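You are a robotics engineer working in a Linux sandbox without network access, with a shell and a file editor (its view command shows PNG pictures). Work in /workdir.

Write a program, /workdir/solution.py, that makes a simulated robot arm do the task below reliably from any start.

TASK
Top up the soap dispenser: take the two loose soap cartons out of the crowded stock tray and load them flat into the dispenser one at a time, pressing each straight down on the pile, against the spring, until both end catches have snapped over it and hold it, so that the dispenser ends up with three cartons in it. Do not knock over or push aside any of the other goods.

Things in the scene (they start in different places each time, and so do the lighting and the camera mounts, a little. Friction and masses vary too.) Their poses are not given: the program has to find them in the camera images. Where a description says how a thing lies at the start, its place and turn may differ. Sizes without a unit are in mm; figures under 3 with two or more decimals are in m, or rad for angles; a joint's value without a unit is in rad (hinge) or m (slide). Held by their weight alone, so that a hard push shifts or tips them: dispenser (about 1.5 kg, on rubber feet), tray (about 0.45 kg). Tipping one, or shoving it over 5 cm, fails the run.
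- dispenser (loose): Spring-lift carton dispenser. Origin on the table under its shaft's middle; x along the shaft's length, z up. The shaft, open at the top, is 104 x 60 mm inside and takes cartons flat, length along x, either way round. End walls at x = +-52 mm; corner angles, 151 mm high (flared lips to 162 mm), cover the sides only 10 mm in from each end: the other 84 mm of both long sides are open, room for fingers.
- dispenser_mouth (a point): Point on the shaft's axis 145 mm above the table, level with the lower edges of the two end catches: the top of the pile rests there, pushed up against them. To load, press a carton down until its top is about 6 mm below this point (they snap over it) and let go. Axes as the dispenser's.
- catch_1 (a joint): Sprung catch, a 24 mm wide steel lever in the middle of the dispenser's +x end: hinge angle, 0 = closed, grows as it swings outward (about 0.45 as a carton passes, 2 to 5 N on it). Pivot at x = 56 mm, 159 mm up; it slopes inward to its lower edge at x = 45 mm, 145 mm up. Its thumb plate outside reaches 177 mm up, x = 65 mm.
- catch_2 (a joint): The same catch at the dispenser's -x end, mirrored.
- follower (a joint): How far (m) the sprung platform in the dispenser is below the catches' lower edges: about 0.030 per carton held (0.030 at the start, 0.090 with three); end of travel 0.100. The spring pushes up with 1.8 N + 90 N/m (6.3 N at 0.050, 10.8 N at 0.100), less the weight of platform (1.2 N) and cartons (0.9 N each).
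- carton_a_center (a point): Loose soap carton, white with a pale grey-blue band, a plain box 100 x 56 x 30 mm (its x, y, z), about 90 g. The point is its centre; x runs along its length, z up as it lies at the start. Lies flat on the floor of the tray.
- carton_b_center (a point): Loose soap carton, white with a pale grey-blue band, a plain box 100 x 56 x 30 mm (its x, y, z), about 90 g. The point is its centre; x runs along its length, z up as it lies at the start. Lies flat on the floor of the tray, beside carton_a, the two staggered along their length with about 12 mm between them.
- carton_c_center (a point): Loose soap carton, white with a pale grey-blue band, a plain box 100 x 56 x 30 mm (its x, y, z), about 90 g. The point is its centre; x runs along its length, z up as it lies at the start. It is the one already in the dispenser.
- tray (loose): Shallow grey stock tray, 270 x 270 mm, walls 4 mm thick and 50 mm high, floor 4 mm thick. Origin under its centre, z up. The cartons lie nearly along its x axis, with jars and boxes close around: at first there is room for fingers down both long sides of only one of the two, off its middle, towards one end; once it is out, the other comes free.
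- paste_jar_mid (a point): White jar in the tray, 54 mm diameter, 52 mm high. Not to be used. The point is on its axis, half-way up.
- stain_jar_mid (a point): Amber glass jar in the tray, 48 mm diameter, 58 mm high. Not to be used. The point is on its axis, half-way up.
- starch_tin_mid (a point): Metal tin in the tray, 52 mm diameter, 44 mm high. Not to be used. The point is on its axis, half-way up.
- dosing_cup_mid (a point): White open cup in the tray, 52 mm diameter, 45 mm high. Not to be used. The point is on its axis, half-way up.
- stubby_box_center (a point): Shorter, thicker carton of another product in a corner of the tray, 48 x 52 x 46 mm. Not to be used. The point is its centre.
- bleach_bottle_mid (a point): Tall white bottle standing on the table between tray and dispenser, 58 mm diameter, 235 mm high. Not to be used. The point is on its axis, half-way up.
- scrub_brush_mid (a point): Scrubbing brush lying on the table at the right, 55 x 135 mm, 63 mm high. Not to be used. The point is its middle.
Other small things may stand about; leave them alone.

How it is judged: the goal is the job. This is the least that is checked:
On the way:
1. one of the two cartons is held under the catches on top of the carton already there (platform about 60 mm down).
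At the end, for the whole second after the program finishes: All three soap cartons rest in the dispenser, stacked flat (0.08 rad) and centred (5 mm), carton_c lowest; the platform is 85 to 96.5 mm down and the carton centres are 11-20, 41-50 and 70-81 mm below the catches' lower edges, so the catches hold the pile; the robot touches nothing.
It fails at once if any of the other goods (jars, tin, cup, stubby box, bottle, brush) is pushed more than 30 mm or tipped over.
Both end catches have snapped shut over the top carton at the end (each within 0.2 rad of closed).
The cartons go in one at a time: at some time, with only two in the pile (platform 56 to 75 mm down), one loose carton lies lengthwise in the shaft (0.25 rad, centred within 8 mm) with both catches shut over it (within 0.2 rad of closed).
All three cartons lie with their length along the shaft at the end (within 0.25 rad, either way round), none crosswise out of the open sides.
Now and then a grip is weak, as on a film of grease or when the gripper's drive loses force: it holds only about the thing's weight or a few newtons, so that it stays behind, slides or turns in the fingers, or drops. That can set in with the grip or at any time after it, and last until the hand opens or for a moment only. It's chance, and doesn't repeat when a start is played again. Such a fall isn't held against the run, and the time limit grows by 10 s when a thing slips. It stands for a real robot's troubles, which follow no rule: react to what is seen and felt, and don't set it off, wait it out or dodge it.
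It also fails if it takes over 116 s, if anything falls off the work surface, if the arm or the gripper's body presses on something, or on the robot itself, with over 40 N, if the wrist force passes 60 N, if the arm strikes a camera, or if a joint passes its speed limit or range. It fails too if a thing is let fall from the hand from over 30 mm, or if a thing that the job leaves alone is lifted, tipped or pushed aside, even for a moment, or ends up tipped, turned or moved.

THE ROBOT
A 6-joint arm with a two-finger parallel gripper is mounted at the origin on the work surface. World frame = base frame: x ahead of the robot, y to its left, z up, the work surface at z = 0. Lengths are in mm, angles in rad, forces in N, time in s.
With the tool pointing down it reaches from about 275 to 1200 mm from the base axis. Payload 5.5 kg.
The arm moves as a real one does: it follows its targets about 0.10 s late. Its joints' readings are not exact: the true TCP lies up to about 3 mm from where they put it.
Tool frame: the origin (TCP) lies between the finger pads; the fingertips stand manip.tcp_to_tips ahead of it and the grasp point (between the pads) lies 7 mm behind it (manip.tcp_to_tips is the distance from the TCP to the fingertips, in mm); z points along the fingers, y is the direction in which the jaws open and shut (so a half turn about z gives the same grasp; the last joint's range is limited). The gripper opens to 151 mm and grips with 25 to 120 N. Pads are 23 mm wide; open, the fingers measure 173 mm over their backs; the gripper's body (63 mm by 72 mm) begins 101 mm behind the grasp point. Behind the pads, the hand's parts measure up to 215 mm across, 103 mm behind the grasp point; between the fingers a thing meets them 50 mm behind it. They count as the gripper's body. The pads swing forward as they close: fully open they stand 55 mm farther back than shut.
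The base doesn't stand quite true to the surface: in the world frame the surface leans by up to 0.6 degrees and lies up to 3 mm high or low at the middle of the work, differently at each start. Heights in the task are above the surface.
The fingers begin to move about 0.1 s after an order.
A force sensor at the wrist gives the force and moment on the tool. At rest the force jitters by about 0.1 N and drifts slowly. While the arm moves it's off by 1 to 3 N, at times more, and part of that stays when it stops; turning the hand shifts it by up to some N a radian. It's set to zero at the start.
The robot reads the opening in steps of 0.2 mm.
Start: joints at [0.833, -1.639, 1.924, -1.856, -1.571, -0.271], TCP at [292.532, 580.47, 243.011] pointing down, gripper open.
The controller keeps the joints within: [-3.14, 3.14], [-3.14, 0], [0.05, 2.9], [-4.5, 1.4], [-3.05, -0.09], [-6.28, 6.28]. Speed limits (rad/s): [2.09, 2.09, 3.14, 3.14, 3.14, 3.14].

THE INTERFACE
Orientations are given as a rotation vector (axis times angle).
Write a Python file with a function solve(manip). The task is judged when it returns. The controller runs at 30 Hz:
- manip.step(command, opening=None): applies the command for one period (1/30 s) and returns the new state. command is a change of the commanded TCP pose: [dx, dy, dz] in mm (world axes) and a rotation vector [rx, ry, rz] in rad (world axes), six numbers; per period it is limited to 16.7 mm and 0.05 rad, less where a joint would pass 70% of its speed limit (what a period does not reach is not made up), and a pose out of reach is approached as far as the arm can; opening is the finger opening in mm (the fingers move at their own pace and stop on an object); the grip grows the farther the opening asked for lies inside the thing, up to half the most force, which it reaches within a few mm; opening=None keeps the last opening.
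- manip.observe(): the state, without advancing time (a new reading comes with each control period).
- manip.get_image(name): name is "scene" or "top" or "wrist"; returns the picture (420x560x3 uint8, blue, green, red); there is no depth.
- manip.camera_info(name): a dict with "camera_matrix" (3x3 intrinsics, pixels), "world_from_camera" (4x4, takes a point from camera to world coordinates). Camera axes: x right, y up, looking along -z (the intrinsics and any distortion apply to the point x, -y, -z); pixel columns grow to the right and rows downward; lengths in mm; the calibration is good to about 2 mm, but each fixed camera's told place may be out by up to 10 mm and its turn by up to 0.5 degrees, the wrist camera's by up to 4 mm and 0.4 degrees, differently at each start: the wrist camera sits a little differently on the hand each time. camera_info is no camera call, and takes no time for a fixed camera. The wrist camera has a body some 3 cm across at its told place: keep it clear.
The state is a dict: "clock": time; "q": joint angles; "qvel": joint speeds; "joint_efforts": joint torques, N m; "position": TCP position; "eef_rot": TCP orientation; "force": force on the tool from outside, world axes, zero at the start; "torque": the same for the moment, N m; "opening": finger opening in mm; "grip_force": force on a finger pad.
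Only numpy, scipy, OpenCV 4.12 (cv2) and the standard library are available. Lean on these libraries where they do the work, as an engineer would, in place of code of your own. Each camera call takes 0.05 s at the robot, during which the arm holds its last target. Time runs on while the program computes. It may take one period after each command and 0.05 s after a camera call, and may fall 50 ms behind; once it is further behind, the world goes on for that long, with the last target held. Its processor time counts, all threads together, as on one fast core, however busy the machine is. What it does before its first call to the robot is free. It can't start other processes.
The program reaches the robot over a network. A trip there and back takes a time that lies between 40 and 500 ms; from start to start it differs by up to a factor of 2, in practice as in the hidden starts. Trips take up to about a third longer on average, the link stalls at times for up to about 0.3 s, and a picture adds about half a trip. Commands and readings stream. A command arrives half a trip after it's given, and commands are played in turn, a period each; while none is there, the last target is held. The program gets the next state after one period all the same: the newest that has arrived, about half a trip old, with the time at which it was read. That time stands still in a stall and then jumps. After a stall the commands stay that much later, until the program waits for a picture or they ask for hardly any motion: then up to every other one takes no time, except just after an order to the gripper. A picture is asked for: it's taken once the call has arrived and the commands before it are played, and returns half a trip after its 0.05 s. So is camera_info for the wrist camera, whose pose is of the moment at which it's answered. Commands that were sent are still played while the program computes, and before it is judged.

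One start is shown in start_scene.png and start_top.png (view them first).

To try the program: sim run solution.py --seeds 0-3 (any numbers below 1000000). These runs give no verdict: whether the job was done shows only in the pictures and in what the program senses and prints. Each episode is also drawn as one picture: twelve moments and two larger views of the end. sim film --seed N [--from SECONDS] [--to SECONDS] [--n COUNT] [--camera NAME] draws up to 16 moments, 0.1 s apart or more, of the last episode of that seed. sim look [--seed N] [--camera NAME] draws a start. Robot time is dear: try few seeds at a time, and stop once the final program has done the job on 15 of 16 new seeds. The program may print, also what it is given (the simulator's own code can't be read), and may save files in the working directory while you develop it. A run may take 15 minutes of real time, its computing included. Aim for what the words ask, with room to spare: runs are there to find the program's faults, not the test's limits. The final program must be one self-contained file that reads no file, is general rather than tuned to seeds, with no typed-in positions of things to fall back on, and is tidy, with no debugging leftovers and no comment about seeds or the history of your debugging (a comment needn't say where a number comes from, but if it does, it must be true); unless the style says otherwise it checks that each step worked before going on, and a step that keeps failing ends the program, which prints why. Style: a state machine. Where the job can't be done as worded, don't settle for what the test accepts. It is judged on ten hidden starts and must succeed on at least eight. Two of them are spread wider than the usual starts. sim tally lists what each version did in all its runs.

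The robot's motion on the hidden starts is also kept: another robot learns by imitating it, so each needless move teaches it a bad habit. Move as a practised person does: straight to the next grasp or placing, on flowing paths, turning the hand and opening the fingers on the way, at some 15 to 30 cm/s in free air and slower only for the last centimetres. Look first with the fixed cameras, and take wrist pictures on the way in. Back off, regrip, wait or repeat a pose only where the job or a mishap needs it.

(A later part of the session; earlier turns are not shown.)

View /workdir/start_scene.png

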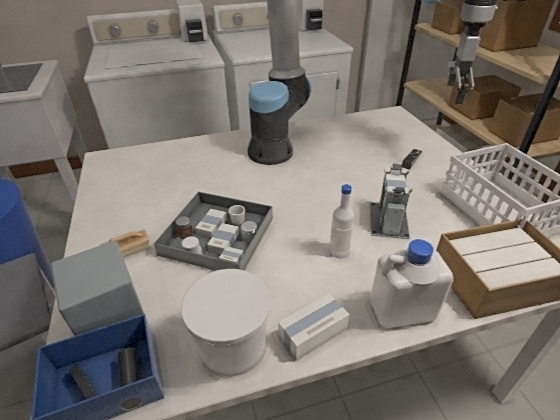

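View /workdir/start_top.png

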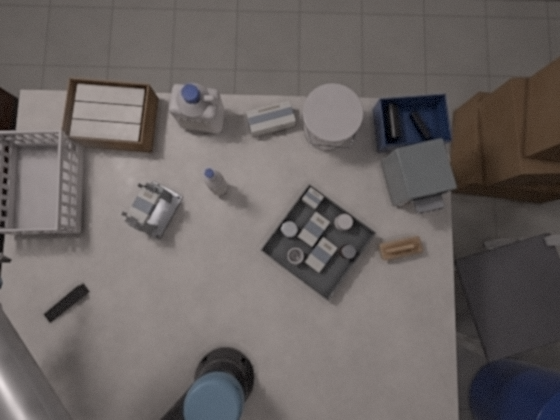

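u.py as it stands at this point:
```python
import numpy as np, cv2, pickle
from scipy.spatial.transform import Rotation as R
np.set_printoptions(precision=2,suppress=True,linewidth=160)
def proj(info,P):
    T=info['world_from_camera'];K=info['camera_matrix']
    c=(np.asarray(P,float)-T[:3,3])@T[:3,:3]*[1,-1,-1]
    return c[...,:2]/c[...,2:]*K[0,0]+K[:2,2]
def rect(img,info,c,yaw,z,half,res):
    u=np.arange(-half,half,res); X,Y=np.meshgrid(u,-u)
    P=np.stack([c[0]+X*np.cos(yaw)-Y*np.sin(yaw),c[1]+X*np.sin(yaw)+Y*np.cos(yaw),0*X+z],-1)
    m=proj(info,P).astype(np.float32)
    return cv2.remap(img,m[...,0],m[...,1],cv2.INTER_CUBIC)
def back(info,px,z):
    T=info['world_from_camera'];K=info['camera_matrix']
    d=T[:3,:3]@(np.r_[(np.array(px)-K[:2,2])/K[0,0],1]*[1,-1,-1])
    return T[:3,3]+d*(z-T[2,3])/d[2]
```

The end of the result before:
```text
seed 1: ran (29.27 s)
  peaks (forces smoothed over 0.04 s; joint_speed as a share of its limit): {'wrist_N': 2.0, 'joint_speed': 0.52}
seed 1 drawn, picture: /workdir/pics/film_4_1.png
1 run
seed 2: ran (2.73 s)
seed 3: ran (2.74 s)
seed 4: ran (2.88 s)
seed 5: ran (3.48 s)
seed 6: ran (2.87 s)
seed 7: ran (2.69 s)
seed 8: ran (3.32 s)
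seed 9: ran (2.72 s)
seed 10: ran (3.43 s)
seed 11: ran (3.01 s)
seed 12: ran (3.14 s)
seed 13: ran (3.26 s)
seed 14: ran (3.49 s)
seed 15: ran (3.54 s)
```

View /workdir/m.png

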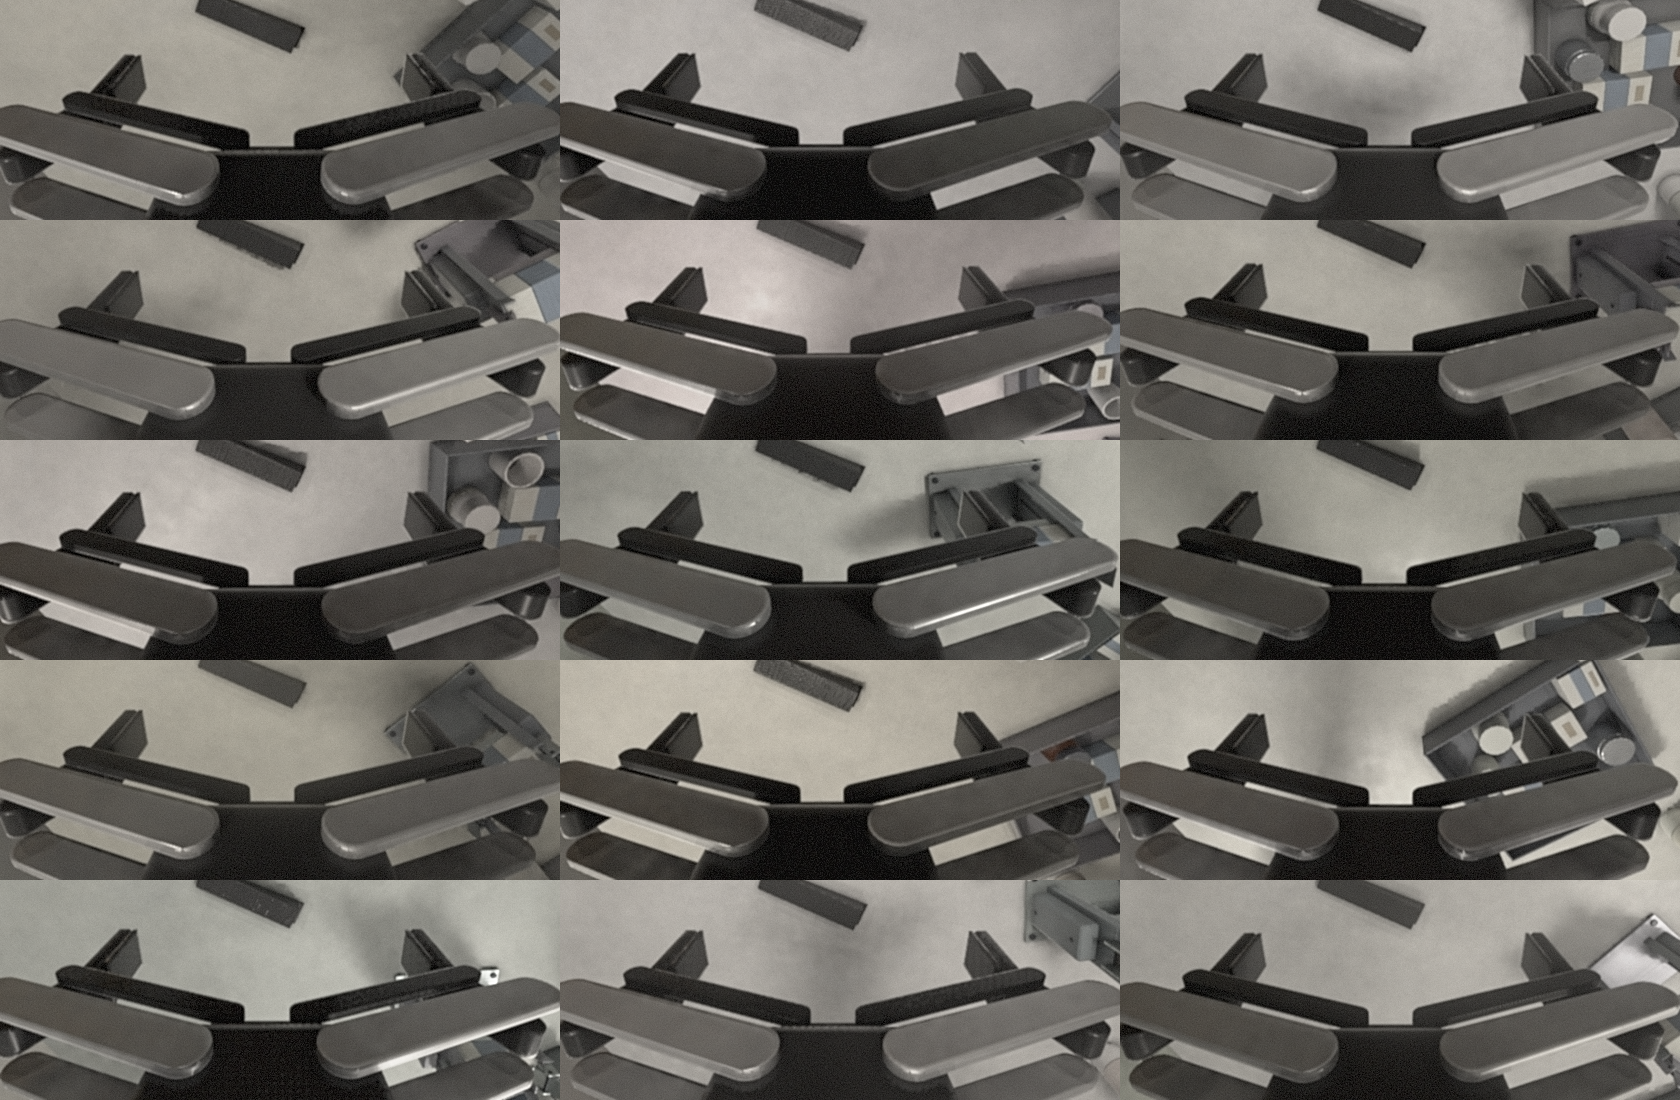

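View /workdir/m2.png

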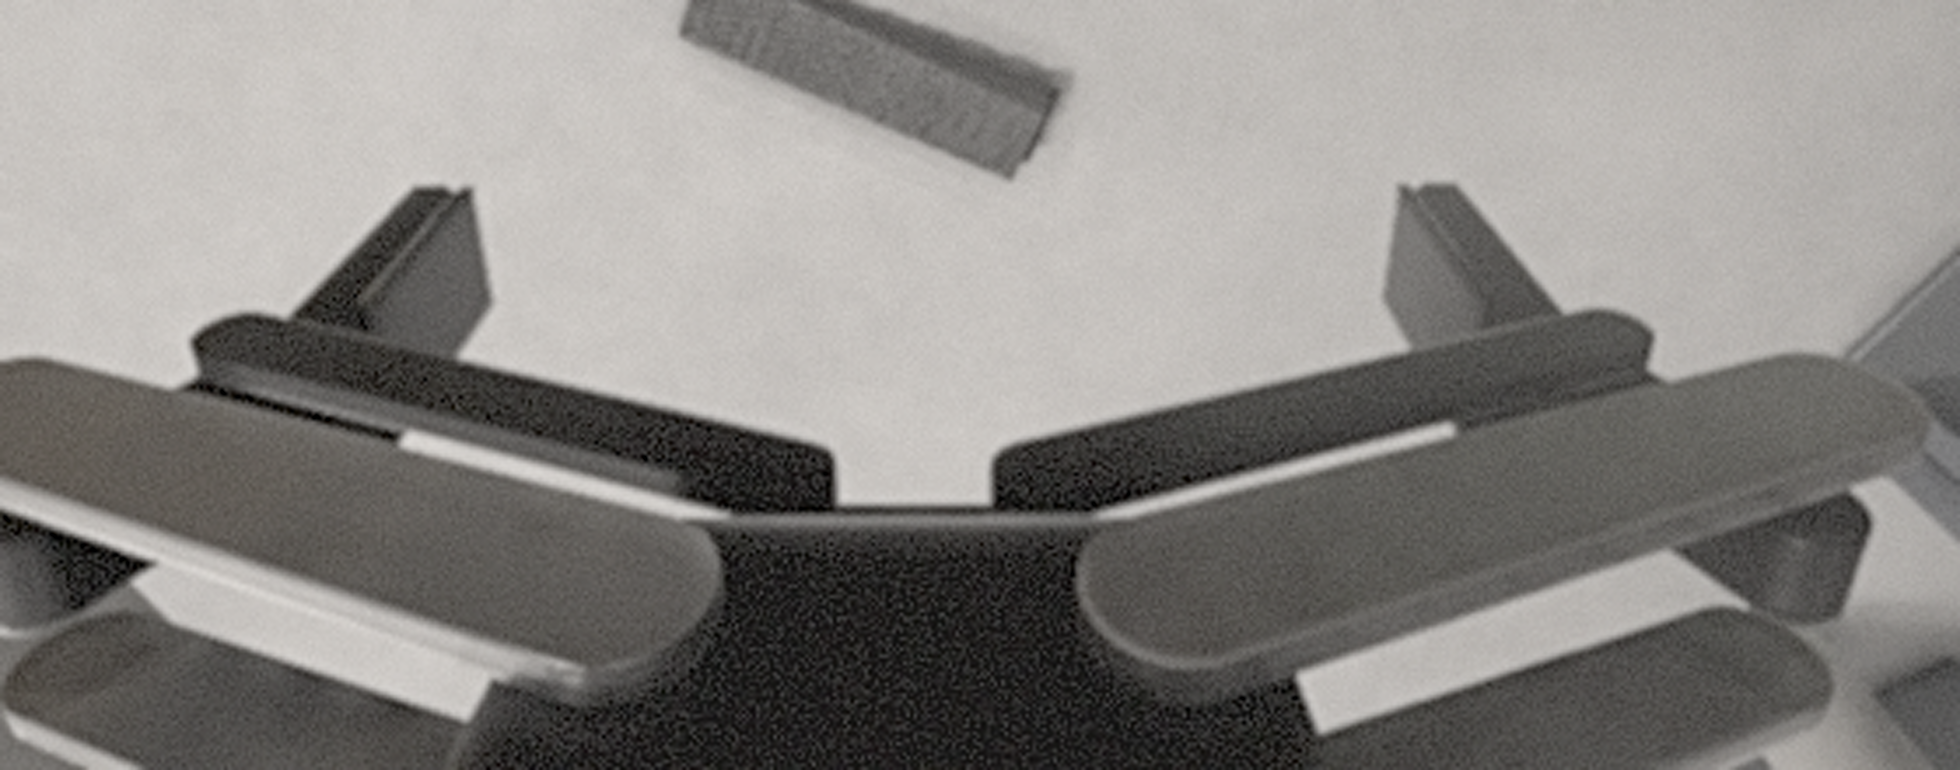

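```bash
cd /workdir; ls d; cat > vis.py <<'E'
import cv2
import numpy as np
from scipy.optimize import least_squares
from scipy.spatial.transform import Rotation as Rot

cv2.setNumThreads(1)
HALF = np.array([50.0, 28.0, 15.0])
BAND = 18.0

def pose(position=(0, 0, 0), rotvec=(0, 0, 0)):
    T = np.eye(4)
    T[:3, :3] = Rot.from_rotvec(rotvec).as_matrix()
    T[:3, 3] = position
    return T

def apply(T, points):
    return np.asarray(points, float) @ T[:3, :3].T + T[:3, 3]

inv = np.linalg.inv

def sample(channel, px):
    flat = np.ascontiguousarray(px.reshape(-1, px.shape[-2], 2), np.float32)
    out = cv2.remap(channel, flat, None, cv2.INTER_LINEAR, borderMode=cv2.BORDER_REPLICATE)
    return out.reshape(px.shape[:-1] + channel.shape[2:])

class View:
    def __init__(self, image, K, T):
        self.image, self.K, self.T = image, K, T
        f = image.astype(np.float32)
        self.grey = cv2.GaussianBlur(f.mean(2), (0, 0), 0.6)
        s = cv2.GaussianBlur(f, (0, 0), 0.8)
        self.blue = (s[..., 0] - s[..., 2]) / (s[..., 0] + s[..., 2] + 30)

    def project(self, points, T=None):
        c = apply(inv(self.T if T is None else T), points) * [1, -1, -1]
        return c[..., :2] / c[..., 2:] * self.K[0, 0] + self.K[:2, 2]

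def edge_points(segments, spacing):
    """Rows (start, end, contrast) -> points, unit directions, contrasts."""
    P, D, S = [], [], []
    for a, b, sign in segments:
        a, b = np.array(a, float), np.array(b, float)
        length = np.linalg.norm(b - a)
        n = max(2, int(length / spacing) + 1)
        P.append(np.linspace(a, b, n)); D.append(np.tile((b - a) / length, (n, 1))); S.append(np.full(n, sign))
    return np.vstack(P), np.vstack(D), np.concatenate(S)

def normals(view, P, D, T=None):
    px = view.project(P, T)
    t = view.project(P + D, T) - px
    t /= np.linalg.norm(t, axis=-1, keepdims=True)
    return px, t, np.stack([t[..., 1], -t[..., 0]], -1)

def find_edges(view, P, D, S, reach, T=None):
    px, t, n = normals(view, P, D, T)
    s = np.arange(-reach - .5, reach + .51, 0.25)
    prof = sum(sample(view.grey, (px + k * t)[:, None] + s[:, None] * n[:, None]) for k in (-1, 0, 1)) / 3
    g = prof[:, 4:] - prof[:, :-4]
    g = np.where(S[:, None] == 0, np.abs(g), g * S[:, None])
    k = g.argmax(1); rows = np.arange(len(g))
    peak = g[rows, k]
    ok = (k > 0) & (k < g.shape[1] - 1) & (peak > 4) & np.all((px > 3) & (px < [556, 416]), 1)
    k = k.clip(1, g.shape[1] - 2)
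    a, c = g[rows, k - 1], g[rows, k + 1]
    off = s[k + 2] + 0.125 * (c - a) / np.maximum(2 * peak - a - c, 1e-6)
    return px + off[:, None] * n, n, ok

def loop(x0, x1, y, z, sign, inset):
    return [((x0 + inset, -y, z), (x1 - inset, -y, z), sign), ((x1, -y + inset, z), (x1, y - inset, z), sign),
            ((x1 - inset, y, z), (x0 + inset, y, z), sign), ((x0, y - inset, z), (x0, -y + inset, z), sign)]
E
cat > he.py <<'E'
from u import *; from vis import *
p,_=pickle.load(open('d/ex2.pkl','rb')); p0,_=pickle.load(open('d/ex.pkl','rb'))
K=p0[0][1]['camera_matrix']; tool=lambda s:pose(s['position'],s['eef_rot'])
M0=inv(tool(p0[0][2]))@p0[0][1]['world_from_camera']
p=p+p0[5:]
seg=loop(-50,50,28,0,1,3)+loop(28,40,14,0,-1,2)+loop(-18,18,28,0,-1,3)[1::2]
P,D,S=edge_points(seg,3); ID=np.concatenate([np.full(len(edge_points([s],3)[0]),i) for i,s in enumerate(seg)])
y=np.radians(9.5); B=pose((440,-230,34),(0,0,np.radians(9)))
C0=[pose(apply(B,(3,0.5,0)),(0,0,y)),pose(apply(B,(50,71.5,0)),(0,0,y))]
V=[View(im,K,None) for im,_,_ in p]; TT=[tool(s) for _,_,s in p]
x=np.zeros(21)
def unp(x): return M0@pose(x[:3],x[3:6]/100),[C0[i]@pose(x[6+6*i:9+6*i],x[9+6*i:12+6*i]/100) for i in (0,1)]
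def dist(px,x):
    u=(px-K[:2,2])/K[0,0]; return u*(1+x[18]*(u**2).sum(-1,keepdims=True)+x[20])*K[0,0]+K[:2,2]
for free in (0,1,2):
  for reach in (8,5,3,3):
    M,C=unp(x); obs=[]
    for v,T in zip(V,TT):
        for i in (0,1):
            e,n,ok=find_edges(v,apply(C[i],P),D@C[i][:3,:3].T,S,reach,T@M)
            cam=apply(inv(C[i]),(T@M)[:3,3])
            vis_=[cam[1]<-28,cam[0]>50,cam[1]>28,cam[0]<-50]
            for j in range(4):
                if vis_[j]: ok&=ID!=j
            obs.append((v,T,i,e[ok],n[ok],ok))
    def res(x,split=False):
        M,C=unp(x); r=[((dist(v.project(apply(C[i],P[ok]),T@M),x)-e)*n).sum(1)+x[19]*S[ok] for v,T,i,e,n,ok in obs]
        return r if split else np.concatenate(r+[[x[18]*(0 if free else 1e4)]*200,[x[20]*(0 if free>1 else 1e4)]*200])
    r=least_squares(res,x,loss='soft_l1',f_scale=.2); x=r.x
  print(free,r.cost,x[:6],x[18:].round(4).tolist(),np.median(abs(r.fun))); M,C=unp(x); print(M,C[0],inv(C[0])@C[1],sep='\n')
  rr=res(x,True); print([round(float(np.median(abs(a))),2) for a in rr if len(a)])
  ids=np.concatenate([ID[o[5]] for o in obs]); rr=np.concatenate(rr); print([round(float(np.median(rr[ids==j])),2) for j in range(len(seg))])
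  np.save(f'd/M{free}.npy',M)
E
python3 he.py
```

```text
ex.pkl
ex2.pkl
s0.pkl
s1.pkl
s10.pkl
s11.pkl
s12.pkl
s13.pkl
s14.pkl
s15.pkl
s2.pkl
s3.pkl
s4.pkl
s5.pkl
s6.pkl
s7.pkl
s8.pkl
s9.pkl
0 94.0952255628603 [ 1.56  1.11  0.59  0.23 -0.4  -0.27] [-0.0, -0.0379, 0.0] 0.17494714767588046
[[  -0.      0.93    0.36  100.32]
 [   1.      0.     -0.      5.95]
 [  -0.01    0.36   -0.93 -212.54]
 [   0.      0.      0.      1.  ]]
[[   0.99   -0.16    0.01  445.62]
 [   0.16    0.99   -0.01 -231.14]
 [  -0.01    0.01    1.     36.7 ]
 [   0.      0.      0.      1.  ]]
[[ 1.    0.02  0.   47.18]
 [-0.02  1.    0.01 70.11]
 [-0.   -0.01  1.   -0.79]
 [ 0.    0.    0.    1.  ]]
[0.19, 0.2, 0.22, 0.19, 0.2, 0.19, 0.28, 0.24, 0.27, 0.28, 0.19, 0.15, 0.15, 0.17, 0.22, 0.24, 0.22, 0.16, 0.28, 0.18, 0.17, 0.17, 0.12, 0.14, 0.2, 0.19, 0.18, 0.14, 0.22, 0.19]
[0.03, -0.1, 0.04, -0.01, 0.11, 0.13, -0.15, -0.11, -0.02, 0.03]
1 95.28358319855398 [ 1.51  1.16  0.35  0.22 -0.42 -0.25] [-0.0027, -0.0385, 0.0] 0.17154902993387228
[[  -0.      0.93    0.36  100.28]
 [   1.      0.     -0.      5.9 ]
 [  -0.01    0.36   -0.93 -212.29]
 [   0.      0.      0.      1.  ]]
[[   0.99   -0.16    0.01  445.61]
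 [   0.16    0.99   -0.01 -231.15]
 [  -0.01    0.01    1.     36.67]
 [   0.      0.      0.      1.  ]]
[[ 1.    0.02  0.   47.19]
 [-0.02  1.    0.01 70.1 ]
 [-0.   -0.01  1.   -0.83]
 [ 0.    0.    0.    1.  ]]
[0.2, 0.2, 0.21, 0.19, 0.2, 0.21, 0.29, 0.23, 0.29, 0.26, 0.18, 0.16, 0.13, 0.17, 0.2, 0.25, 0.24, 0.17, 0.28, 0.18, 0.15, 0.16, 0.12, 0.13, 0.19, 0.16, 0.17, 0.14, 0.21, 0.17]
[0.02, -0.11, 0.03, -0.01, 0.09, 0.15, -0.16, -0.09, -0.04, 0.02]
2 92.92128552327031 [ 1.59  0.91  1.22  0.3  -0.39 -0.26] [-0.0009, -0.0348, 0.0027] 0.16761324831857433
[[  -0.      0.93    0.36  100.36]
 [   1.      0.     -0.      5.98]
 [  -0.01    0.36   -0.93 -213.19]
 [   0.      0.      0.      1.  ]]
[[   0.99   -0.16    0.01  445.61]
 [   0.16    0.99   -0.01 -231.14]
 [  -0.01    0.01    1.     36.69]
 [   0.      0.      0.      1.  ]]
[[ 1.    0.01  0.   47.19]
 [-0.01  1.    0.01 70.09]
 [-0.   -0.01  1.   -0.83]
 [ 0.    0.    0.    1.  ]]
[0.21, 0.2, 0.23, 0.19, 0.2, 0.21, 0.28, 0.21, 0.3, 0.29, 0.18, 0.16, 0.16, 0.18, 0.22, 0.24, 0.23, 0.14, 0.29, 0.19, 0.17, 0.15, 0.13, 0.13, 0.2, 0.2, 0.15, 0.15, 0.21, 0.19]
[0.03, -0.11, 0.04, 0.0, 0.1, 0.12, -0.15, -0.1, -0.04, 0.02]
```

```bash
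cd /workdir; cat > gm.py <<'E'
from u import *; from vis import *
d=pickle.load(open('d/s1.pkl','rb')); p0,_=pickle.load(open('d/ex.pkl','rb')); K=d['wrist_i']['camera_matrix']; M=np.load('d/M0.npy')
v=View(((d['wrist'].astype(float)+p0[0][0])/2),K,M)
def bp(px,ax,val):
    r=M[:3,:3]@(np.r_[(np.array(px)-K[:2,2])/K[0,0],1]*[1,-1,-1]); return M[:3,3]+r*(val-M[ax,3])/r[ax]
f=lambda q:(np.array(q)+.5)/3.5-.5+[0,200]
segs=[((305,303),(408,197),0,11),((422,187),(440,187),0,11),((474,205),(490,288),1,-75.35),((486,312),(465,345),1,-75.35),((480,361),(805,442),0,14),((835,468),(835,497),0,14),((848,507),(905,507),0,14),((205,329),(228,318),0,14)]
for a,b,ax,val in segs:
    A,B=bp(f(a),ax,val),bp(f(b),ax,val); out=[]
    for m in (1,-1):
        mm=np.array([1,m,1]); P,D,S=edge_points([(A*mm,B*mm,-m)],.7)
        e,n,ok=find_edges(v,P,D,S,2.5); t=np.linspace(0,1,len(P))
        c=np.polyfit(t[ok],e[ok],1); out.append([bp(q,ax,val*mm[ax])*mm for q in (c[1],c[0]+c[1])])
    print(np.array(out[0]).ravel(),np.array(out[1]).ravel(),ok.mean(),'\n   ',np.mean(out,0).round(2).tolist())
E
python3 gm.py
```

```text
Traceback (most recent call last):
  File "/workdir/gm.py", line 13, in <module>
    c=np.polyfit(t[ok],e[ok],1); out.append([bp(q,ax,val*mm[ax])*mm for q in (c[1],c[0]+c[1])])
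TypeError: expected non-empty vector for x
```

```bash
cd /workdir; sed -i 's/B\*mm,-m)/B*mm,m)/' gm.py; python3 gm.py
```

```text
[ 11.   -85.96 -77.18  11.   -85.86 -46.74] [ 11.   -84.84 -78.17  11.   -84.91 -47.74] 1.0 
    [[11.0, -85.4, -77.68], [11.0, -85.39, -47.24]]
[ 11.   -84.71 -44.46  11.   -81.77 -44.44] [ 11.   -84.29 -45.47  11.   -81.79 -44.3 ] 1.0 
    [[11.0, -84.5, -44.97], [11.0, -81.78, -44.37]]
[  8.85 -75.35 -47.28  -6.95 -75.35 -47.2 ] [  8.11 -75.35 -45.72  -7.85 -75.35 -45.63] 1.0 
    [[8.48, -75.35, -46.5], [-7.4, -75.35, -46.41]]
[ -9.88 -75.35 -49.69  -9.93 -75.35 -58.56] [-10.88 -75.35 -48.66 -10.86 -75.35 -57.68] 1.0 
    [[-10.38, -75.35, -49.17], [-10.39, -75.35, -58.12]]
[  14.    -54.97  -95.86   14.    -13.48 -109.82] [  14.    -55.08  -95.68   14.    -13.44 -109.44] 1.0 
    [[14.0, -55.03, -95.77], [14.0, -13.46, -109.63]]
Traceback (most recent call last):
  File "/workdir/gm.py", line 13, in <module>
    c=np.polyfit(t[ok],e[ok],1); out.append([bp(q,ax,val*mm[ax])*mm for q in (c[1],c[0]+c[1])])
TypeError: expected non-empty vector for x
```

```bash
cd /workdir; python3 - <<'E'
s=open('gm.py').read()
s=s[:s.index('for a,b,ax')]+'''
M[1,3]+=.6; L=[]
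for a,b,ax,val in segs:
    A,B=bp(f(a),ax,val),bp(f(b),ax,val); out=[]
    for m in (1,-1):
        mm=np.array([1,m,1]); P,D,S=edge_points([(A*mm,B*mm,m)],.7)
        e,n,ok=find_edges(v,P,D,S,3); t=np.linspace(0,1,len(P))
        c=np.polyfit(t[ok],e[ok],1); out.append((c[1],c[0]+c[1],n[0]))
    L.append(out)
M1=M.copy()
def res(x):
    global M
    M=M1.copy(); M[1,3]+=x[0]; M=M@pose((0,0,0),(0,x[1]/100,x[2]/100)); r=[]
    for (a,b,ax,val),(l,rr) in zip(segs,L):
        for k in (0,1): r.append((v.project(bp(l[k],ax,val)*[1,-1,1],M)-rr[k])@rr[2])
    return np.r_[r,x[1:]*2]
r=least_squares(res,np.zeros(3)); print(r.x,res(r.x)); np.save('d/M.npy',M)
for (a,b,ax,val),(l,rr) in zip(segs,L):
    print(np.mean([[bp(l[k],ax,val) for k in (0,1)],[bp(rr[k],ax,val*(1-2*ax))*[1,-1,1] for k in (0,1)]],0).round(2).tolist())
'''
open('gm.py','w').write(s)
E
python3 gm.py
```

```text
[0.27 0.23 0.07] [-0.18 -0.09  0.32 -0.2  -0.08  0.   -0.38 -0.33  0.    0.09  0.75 -0.59 -0.21 -0.01 -0.09 -0.19  0.46  0.13]
[[11.0, -85.39, -77.17], [11.0, -85.39, -46.63]]
[[11.0, -84.1, -44.45], [11.0, -81.05, -44.73]]
[[8.44, -75.35, -46.61], [-7.46, -75.35, -46.49]]
[[-10.26, -75.35, -48.94], [-10.37, -75.35, -57.8]]
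[[14.0, -54.4, -96.0], [14.0, -12.88, -109.83]]
[[14.0, -8.27, -114.17], [14.0, -7.97, -118.47]]
[[14.0, -6.54, -119.51], [14.0, -0.69, -119.49]]
[[14.0, -91.95, -87.98], [14.0, -90.3, -85.77]]
```

```bash
cd /workdir; cat > p1.py <<'E'
"""Top up the soap dispenser with the two loose cartons from the stock tray.

Lengths are in mm, angles in rad, forces in N. Poses are 4x4 matrices. The pose of a carton is
that of its upper face: origin in the middle of the face, x along its length, z out of it.
"""
import itertools

import cv2
import numpy as np
from scipy.ndimage import maximum_filter
from scipy.optimize import least_squares
from scipy.spatial.transform import Rotation

cv2.setNumThreads(1)
inv, norm = np.linalg.inv, np.linalg.norm

# Things.
LENGTH, WIDTH, THICKNESS = 100.0, 56.0, 30.0
BAND = 18.0                 # half the length of a carton's band
TRAY_HALF, TRAY_FLOOR, TRAY_RIM = 135.0, 4.0, 50.0
GOODS_TOP = 62.0            # the tallest thing in the tray
JAR_TOP, JAR_RADIUS = 54.0, 27.0
MOUTH = 145.0
DISPENSER_TOP, DISPENSER_RADIUS = 177.0, 70.0
BOTTLE_TOP, BOTTLE_RADIUS = 235.0, 29.0

# Outline of the left half of the open gripper as the wrist camera sees it, in the tool frame.
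HAND_OUTLINE = [
    ((11.0, -85.4, -77.2), (11.0, -85.4, -46.6)),
    ((11.0, -84.1, -44.5), (11.0, -81.1, -44.7)),
    ((8.4, -75.35, -46.6), (-7.5, -75.35, -46.5)),
    ((-10.3, -75.35, -48.9), (-10.4, -75.35, -57.8)),
    ((14.0, -54.4, -96.0), (14.0, -12.9, -109.8)),
    ((14.0, -8.3, -114.2), (14.0, -8.0, -118.5)),
    ((14.0, -6.5, -119.5), (14.0, -0.7, -119.5)),
    ((14.0, -92.0, -88.0), (14.0, -90.3, -85.8)),
]


# ---------------------------------------------------------------- geometry

def pose(position=(0, 0, 0), rotvec=(0, 0, 0)):
    """A pose, or a stack of poses."""
    position = np.asarray(position, float)
    T = np.tile(np.eye(4), position.shape[:-1] + (1, 1))
    T[..., :3, :3] = Rotation.from_rotvec(rotvec).as_matrix()
    T[..., :3, 3] = position
    return T


def apply(T, points):
    points = np.asarray(points, float)
    shift = T[..., None, :3, 3] if T.ndim > 2 else T[:3, 3]
    return points @ np.swapaxes(T[..., :3, :3], -1, -2) + shift


def yaw_of(T):
    return np.arctan2(T[1, 0], T[0, 0])


def tilt_of(T):
    return np.arccos(min(1.0, abs(T[2, 2])))


def level(T):
    """T laid level, with its x axis pointing away from the robot."""
    flip = np.pi if T[:2, 0] @ (T[:2, 3] / norm(T[:2, 3]) + (1, 0)) < 0 else 0.0
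    return pose(T[:3, 3], (0, 0, yaw_of(T) + flip))


def distance(A, B):
    """Horizontal distance between two poses."""
    return norm(A[:2, 3] - B[:2, 3])


def span(half, step):
    return np.arange(-half, half + step / 2, step)


def offsets(x=(0,), y=(0,), z=(0,), roll=(0,), pitch=(0,), yaw=(0,)):
    """All combinations of the given small displacements, as a stack of poses."""
    grid = np.stack(np.meshgrid(x, y, z, roll, pitch, yaw), -1).reshape(-1, 6)
    return pose(grid[:, :3], grid[:, 3:])


def box_distance(points, half):
    """Signed distance of 2D points from a centred rectangle."""
    d = np.abs(points[..., :2]) - half
    return norm(np.maximum(d, 0), axis=-1) + np.minimum(d.max(-1), 0)


# ---------------------------------------------------------------- pictures

class View:
    """A picture with the camera's intrinsics K and pose T."""

    def __init__(self, image, K, T):
        self.K, self.T = K, T
        self.colour = cv2.GaussianBlur(image.astype(np.float32), (0, 0), 0.6)
        b, g, r = cv2.split(self.colour)
        self.grey = (b + g + r) / 3
        self.blue = cv2.GaussianBlur((b - r) / (b + r + 30), (0, 0), 0.7)

    def project(self, points):
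        c = apply(inv(self.T), points) * (1, -1, -1)
        return c[..., :2] / c[..., 2:] * np.diag(self.K)[:2] + self.K[:2, 2]

    def unproject(self, pixel, z):
        """The point at height z that is seen at a pixel."""
        ray = self.T[:3, :3] @ (inv(self.K) @ (*pixel, 1) * (1, -1, -1))
        return self.T[:3, 3] + ray * (z - self.T[2, 3]) / ray[2]


def sample(channel, pixels):
    return cv2.remap(channel, pixels.astype(np.float32), None, cv2.INTER_LINEAR,
                     borderMode=cv2.BORDER_REPLICATE)


class Edges:
    """Points along model edges. A segment is (start, end, contrast); contrast is +1 or -1 for an
    edge that is brighter or darker on its left in the picture, and 0 if that is not known."""

    def __init__(self, segments, spacing):
        points, directions, contrast = [], [], []
        for start, end, sign in segments:
            along = np.subtract(end, start)
            count = max(3, int(norm(along) / spacing) + 1)
            points += list(np.linspace(start, end, count))
            directions += [along / norm(along)] * count
            contrast += [sign] * count
        self.points, self.directions, self.contrast = map(np.array, (points, directions, contrast))

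    def project(self, view, T):
        """Pixels, tangents and left normals of the model at pose(s) T."""
        pixels = view.project(apply(T, self.points))
        tangents = view.project(apply(T, self.points + self.directions)) - pixels
        tangents /= norm(tangents, axis=-1, keepdims=True)
        return pixels, tangents, tangents[..., ::-1] * (1, -1)

    def best(self, view, poses, width):
        """The one of many poses that has most contrast across its edges."""
        pixels, _, normals = self.project(view, poses)
        left, right = (sample(view.grey, pixels + s * width * normals) + 10 for s in (1, -1))
        return poses[np.tanh(4 * self.contrast * np.log(left / right)).mean(1).argmax()]

    def locate(self, view, T, reach):
        """The strongest step within reach pixels of each point: where, normal, whether found."""
        pixels, tangents, normals = self.project(view, T)
        s = span(reach + 0.5, 0.25)
        across = s[:, None] * normals[:, None]
        profile = sum(sample(view.grey, (pixels + k * tangents)[:, None] + across)
                      for k in (-1, 0, 1)) / 3
        slope = profile[:, 4:] - profile[:, :-4]
        slope = np.where(self.contrast[:, None] == 0, np.abs(slope), slope * self.contrast[:, None])
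        top = slope.argmax(1)
        k = top.clip(1, slope.shape[1] - 2)
        before, peak, after = (slope[np.arange(len(k)), k + i] for i in (-1, 0, 1))
        shift = s[k + 2] + 0.125 * (after - before) / np.maximum(2 * peak - before - after, 1e-6)
        inside = np.all((pixels > 3) & (pixels < np.subtract(view.grey.shape[::-1], 4)), 1)
        return pixels + shift[:, None] * normals, normals, (top == k) & (peak > 3) & inside

    def fit(self, view, start, spread, reaches):
        """Refine a pose, given how far each of its six coordinates may plausibly be out.
        Returns the pose and the share of the points that then lie on an edge."""
        x, share = np.zeros(6), 0.0

        def moved(x):
            return start @ pose((x * spread)[:3], (x * spread)[3:])

        for reach in reaches:
            seen, normals, found = self.locate(view, moved(x), reach)

            def misfit(x):
                pixels = view.project(apply(moved(x), self.points[found]))
                return ((pixels - seen[found]) * normals[found]).sum(1)

            def residuals(x):
                e = misfit(x) / 0.4
                return np.r_[np.sign(e) * np.sqrt(np.log1p(e * e)), x]

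            x = least_squares(residuals, x, method="lm", ftol=1e-4, xtol=1e-4).x
            share = np.sum(np.abs(misfit(x)) < 0.8) / len(found)
        return moved(x), share


def calibrate_mount(view):
    """The wrist camera's true pose in the tool frame, from a view of the open gripper."""
    mirror = np.array([1, -1, 1])
    outline = Edges([(a, b, 1) for a, b in HAND_OUTLINE]
                    + [(a * mirror, b * mirror, -1) for a, b in HAND_OUTLINE], 2.0)
    shifts = span(5, 1.25)
    start = outline.best(view, offsets(shifts, shifts, shifts), 2.0)
    hand, share = outline.fit(view, start, [3, 3, 3, 0.003, 0.003, 0.003], (4, 2))
    return inv(hand) @ view.T if share > 0.5 else None


def rectangle(x0, x1, y, contrast, inset=2.5):
    """Sides of a rectangle seen from +z (-y, +x, +y, -x); contrast is +1 if it is brighter inside."""
    corners = np.array([(x0, -y, 0), (x1, -y, 0), (x1, y, 0), (x0, y, 0)], float)
    sides = []
    for a, b in zip(corners, np.roll(corners, -1, 0)):
        trim = inset * (b - a) / norm(b - a)
        sides.append((a + trim, b - trim, contrast))
    return sides


def match_face(view, poses, width=WIDTH):
    """The one of many poses that looks most like a carton's banded face, and its score (up to 1)."""
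    y = width / 2 - 3.5
    band = list(itertools.product((-14, 0, 14), (-y, -y / 2, 0, y / 2, y)))
    white = (list(itertools.product((-22.5, 22.5), (-y, 0, y)))
             + list(itertools.product((-42, -33, 33, 42), (-y, y))))
    beside = list(itertools.product((-9, 9), (-y - 8, y + 8)))
    pixels = view.project(apply(poses, [(*p, 0) for p in band + white + beside]))

    def agreement(values, noise):
        pattern = 1.0 * (np.arange(values.shape[1]) < len(band))
        pattern = (pattern - pattern.mean()) / pattern.std()
        return (values * pattern).mean(1) / np.hypot(values.std(1), noise)

    darkness = -np.log(sample(view.grey, pixels[:, :-len(beside)]) + 10)
    score = (agreement(sample(view.blue, pixels), 0.015) + agreement(darkness, 0.04)) / 2
    return poses[score.argmax()], score.max()


def fit_face(view, start, spread, width=WIDTH):
    """Refine a carton's pose on its printed edges and outline; None if they are not there."""
    eye = apply(inv(start), view.T[:3, 3])
    segments = rectangle(-BAND, BAND, width / 2, -1)[1::2]
    beyond = (-eye[1] - width / 2, eye[0] - LENGTH / 2, eye[1] - width / 2, -eye[0] - LENGTH / 2)
    # Where a side of the box shows, its lower edge would be mistaken for the face's.
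    outline = rectangle(-LENGTH / 2, LENGTH / 2, width / 2, 0)
    segments += [side for side, b in zip(outline, beyond) if b < 3]
    ends = [[(x, y, 0) for y in (-8, 0, 8)] for x in (-34, 34)]
    blue = sample(view.blue, view.project(apply(start, ends))).mean(1)
    if width == WIDTH and abs(blue[0] - blue[1]) > 0.025:
        label = 34 if blue[1] < blue[0] else -34
        segments += rectangle(label - 6, label + 6, 14, -1)
    face, share = Edges(segments, 3.0).fit(view, start, spread, (4, 2.5, 1.5))
    return face if share > 0.5 else None


def refine_carton(view, guess, reach, width=WIDTH):
    """The pose of a level carton within reach of a guess, from a wrist view; None if not seen."""
    near, fine = span(reach, 4), span(3, 1.5)
    face, _ = match_face(view, guess @ offsets(near, near, yaw=span(0.21, 0.07)), width)
    face, score = match_face(view, face @ offsets(fine, fine, yaw=span(0.06, 0.02)), width)
    return fit_face(view, face, [5, 5, 5, 0.006, 0.006, 0.1], width) if score > 0.6 else None


def find_cartons(view, z, width=WIDTH):
    """Carton faces in a view from above, taken to be level at height z: (score, pose), best first."""
    bands = cv2.GaussianBlur(view.blue, (0, 0), 2) - cv2.blur(view.blue, (31, 31))
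    coarse = offsets(span(6, 3), span(6, 3), yaw=np.arange(0, np.pi, np.pi / 16))
    fine = offsets(span(3, 1.5), span(6, 2), yaw=span(0.15, 0.03))
    found = []
    for row, column in np.argwhere((bands == maximum_filter(bands, 11)) & (bands > 0.025)):
        point = view.unproject((column, row), z)
        if point[0] > 0 and 250 < norm(point[:2]) < 950 and view.blue[row, column] < 0.2:
            face, score = match_face(view, pose(point) @ coarse, width)
            if score > 0.5:
                face, score = match_face(view, face @ fine, width)
                found.append((score, level(face)))
    kept = []
    for score, face in sorted(found, key=lambda f: -f[0]):
        if score > 0.7 and all(distance(face, other) > 40 for _, other in kept):
            kept.append((score, face))
    return kept


def find_tray(view, first, second):
    """The pose of the tray's rim, looked for around the two cartons in it."""
    guess = pose((*(first[:2, 3] + second[:2, 3]) / 2, TRAY_RIM), (0, 0, yaw_of(first)))
    rim = Edges(rectangle(-TRAY_HALF, TRAY_HALF, TRAY_HALF, -1, 15), 30.0)
    guess = rim.best(view, guess @ offsets(span(42, 7), span(42, 7), yaw=span(0.2, 0.05)), 2.5)
    return rim.best(view, guess @ offsets(span(8, 2), span(8, 2), yaw=span(0.045, 0.015)), 1.0)


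def find_stubby_box(view, tray):
    """The place of the stubby box: the brightest patch in a corner of the tray."""
    along = np.r_[-np.arange(85, 111, 5), np.arange(85, 111, 5)]
    places = tray @ offsets(along, along)
    patch = offsets(span(20, 10), span(20, 10))[:, :3, 3]
    return places[sample(view.grey, view.project(apply(places, patch))).mean(1).argmax()][:2, 3]


def find_jars(view, tray, cartons, least):
    """Places of up to four round lids in the tray whose roundness scores at least so much."""
    cell = 1.5
    x, y = np.meshgrid(span(141, cell), span(141, cell))
    points = apply(tray, np.stack([x, y, np.full_like(x, JAR_TOP - TRAY_RIM)], -1))
    plan = cv2.GaussianBlur(np.log(sample(view.colour, view.project(points)) + 10), (0, 0), 0.8)
    gx, gy = (cv2.Sobel(plan, cv2.CV_32F, *order, scale=1 / 8) for order in ((1, 0), (0, 1)))
    energy = (gx * gx + gy * gy).sum(2) + 0.001
    cos2, sin2 = (gx * gx - gy * gy).sum(2) / energy, 2 * (gx * gy).sum(2) / energy
    u, v = np.meshgrid(span(30, cell), span(30, cell))
    angle = 2 * np.arctan2(v, u)
    score = np.zeros_like(x)
    for radius in np.arange(21, 28, 1.5):
        ring = np.exp(-0.5 * (np.hypot(u, v) - radius) ** 2)
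        ring /= ring.sum()
        score = np.maximum(score, cv2.filter2D(cos2, -1, ring * np.cos(angle))
                           + cv2.filter2D(sin2, -1, ring * np.sin(angle)))
    score[np.maximum(abs(x), abs(y)) > TRAY_HALF - 22] = 0
    for carton in cartons:
        score[box_distance(apply(inv(carton), points), (LENGTH / 2, WIDTH / 2)) < 18] = 0
    jars = []
    while len(jars) < 4 and score.max() > least:
        best = np.unravel_index(score.argmax(), score.shape)
        jars.append(points[best][:2]); DBG.append(round(score.max(), 2))
        score[np.hypot(x - x[best], y - y[best]) < 45] = 0
    return jars


def find_bottles(view):
    """Places of the tall bottles, known by their deep blue caps."""
    _, _, stats, centres = cv2.connectedComponentsWithStats((view.blue > 0.17).astype(np.uint8))
    return [view.unproject(centre, BOTTLE_TOP - 5)[:2]
            for centre, area in zip(centres[1:], stats[1:, cv2.CC_STAT_AREA]) if 20 < area < 500]
DBG=[]
E
cat > t1.py <<'E'
from u import *; from p1 import *; import time
out=[];o2=[]
for s in range(16):
    d=pickle.load(open(f'd/s{s}.pkl','rb')); T=pose(d['s']['position'],d['s']['eef_rot']); M0=inv(T)@d['wrist_i']['world_from_camera']
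    t=time.process_time(); M=calibrate_mount(View(d['wrist'],d['wrist_i']['camera_matrix'],M0)); t1=time.process_time()
    print(s,M[:3,3]-M0[:3,3],np.degrees(R.from_matrix((inv(M0)@M)[:3,:3]).as_rotvec()),end=' ')
    v=View(d['top'],d['top_i']['camera_matrix'],d['top_i']['world_from_camera'])
    c=find_cartons(v,34); c2=find_cartons(v,145)
    a,b=min(itertools.combinations([f for _,f in c],2),key=lambda p:distance(*p))
    tr=find_tray(v,a,b); DBG.clear(); j=find_jars(v,tr,[a,b],.2); bo=find_bottles(v); sb=find_stubby_box(v,tr)
    print(np.array([x for x,_ in c]),np.array([x for x,_ in c2]),np.array(DBG),len(bo),round(t1-t,2),round(time.process_time()-t1,2))
    im=cv2.resize(d['top'],None,fx=1.5,fy=1.5); im=cv2.convertScaleAbs(im,alpha=1.4)
    P=lambda p:np.round((v.project(p)+.5)*1.5-.5).astype(np.int32)
    bx=lambda T,x,y,col:cv2.polylines(im,[P(apply(T,[(x,y,0),(-x,y,0),(-x,-y,0),(x,-y,0)]))],True,col)
    for _,f in c:
        if distance(f,tr)<150: bx(f,50,28,(0,255,0))
    for _,f in c2:
        if distance(f,tr)>150: bx(f,50,28,(0,255,255))
    bx(tr,135,135,(255,0,0))
    for q in j: cv2.circle(im,P((*q,54)),12,(0,0,255))
    cv2.circle(im,P((*sb,50)),3,(0,0,255))
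    for q in bo: cv2.circle(im,P((*q,230)),12,(255,0,255))
    out.append(im[130:440,110:590])
cv2.imwrite('m.png',np.vstack([np.hstack(out[i:i+4]) for i in range(0,16,4)]))
E
python3 t1.py
```

View /workdir/m.png

```text
0 [ 1.31 -1.5   0.65] [ 0.27 -0.14 -0.15] [0.79 0.75 0.74] [0.77] [0.94 0.92 0.91 0.82] 2 0.03 0.07
1 [ 1.29  2.54 -0.13] [ 0.12 -0.07 -0.12] [0.78 0.76 0.73] [0.74] [0.95 0.95 0.93 0.84] 2 0.02 0.07
2 [ 2.81 -0.66 -1.45] [0.18 0.02 0.28] [0.79 0.77 0.7 ] [0.77 0.72] [0.51 0.4  0.38 0.33] 3 0.03 0.07
3 [-0.09 -1.18  0.08] [ 0.15 -0.45  0.12] [0.78 0.77 0.77] [0.74] [0.95 0.95 0.92 0.88] 1 0.02 0.07
4 [-0.48  0.09 -4.01] [ 0.08  0.03 -0.15] [0.78 0.75] [0.73] [0.94 0.87 0.58 0.47] 2 0.02 0.07
5 [-2.69 -1.28 -2.89] [ 0.14 -0.06  0.32] [0.77 0.77 0.76] [0.73] [0.94 0.93 0.89 0.89] 2 0.02 0.07
6 [-0.43 -1.34  1.92] [ 0.18 -0.06 -0.08] [0.77 0.76 0.76] [0.73] [0.91 0.91 0.9  0.89] 1 0.02 0.07
7 [ 0.6   0.75 -0.78] [ 0.12 -0.19 -0.  ] [0.79 0.75] [0.74] [0.56 0.49 0.29 0.22] 1 0.02 0.07
8 [0.59 1.31 0.11] [0.15 0.07 0.29] [0.77 0.77 0.76] [0.74] [0.95 0.93 0.92 0.89] 3 0.02 0.07
9 [-0.14 -1.41  0.22] [0.05 0.1  0.14] [0.78 0.76 0.73] [] [0.96 0.93 0.92 0.87] 2 0.02 0.07
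10 [ 2.43  2.11 -2.5 ] [ 0.07 -0.15 -0.08] [0.75 0.74 0.74] [0.71] [0.92 0.91 0.83 0.8 ] 1 0.02 0.07
11 [ 2.93 -0.55 -1.86] [0.19 0.33 0.24] [0.8  0.75 0.75] [0.78] [0.93 0.93 0.89 0.8 ] 3 0.02 0.08
12 [-1.58 -0.29  1.77] [ 0.03 -0.21  0.1 ] [0.79 0.75] [0.74] [0.44 0.38 0.32 0.27] 2 0.02 0.07
13 [ 0.49 -1.71  1.23] [-0.21  0.14  0.12] [0.77 0.76 0.75] [0.73] [0.95 0.94 0.94 0.9 ] 1 0.02 0.07
14 [ 1.51 -1.47  0.07] [ 0.06 -0.21  0.02] [0.79 0.74 0.74] [0.76] [0.96 0.95 0.92 0.91] 4 0.02 0.07
15 [-1.47  2.78  1.26] [ 0.32 -0.29  0.06] [0.76 0.75 0.74] [0.71] [0.95 0.95 0.94 0.86] 1 0.02 0.07
```

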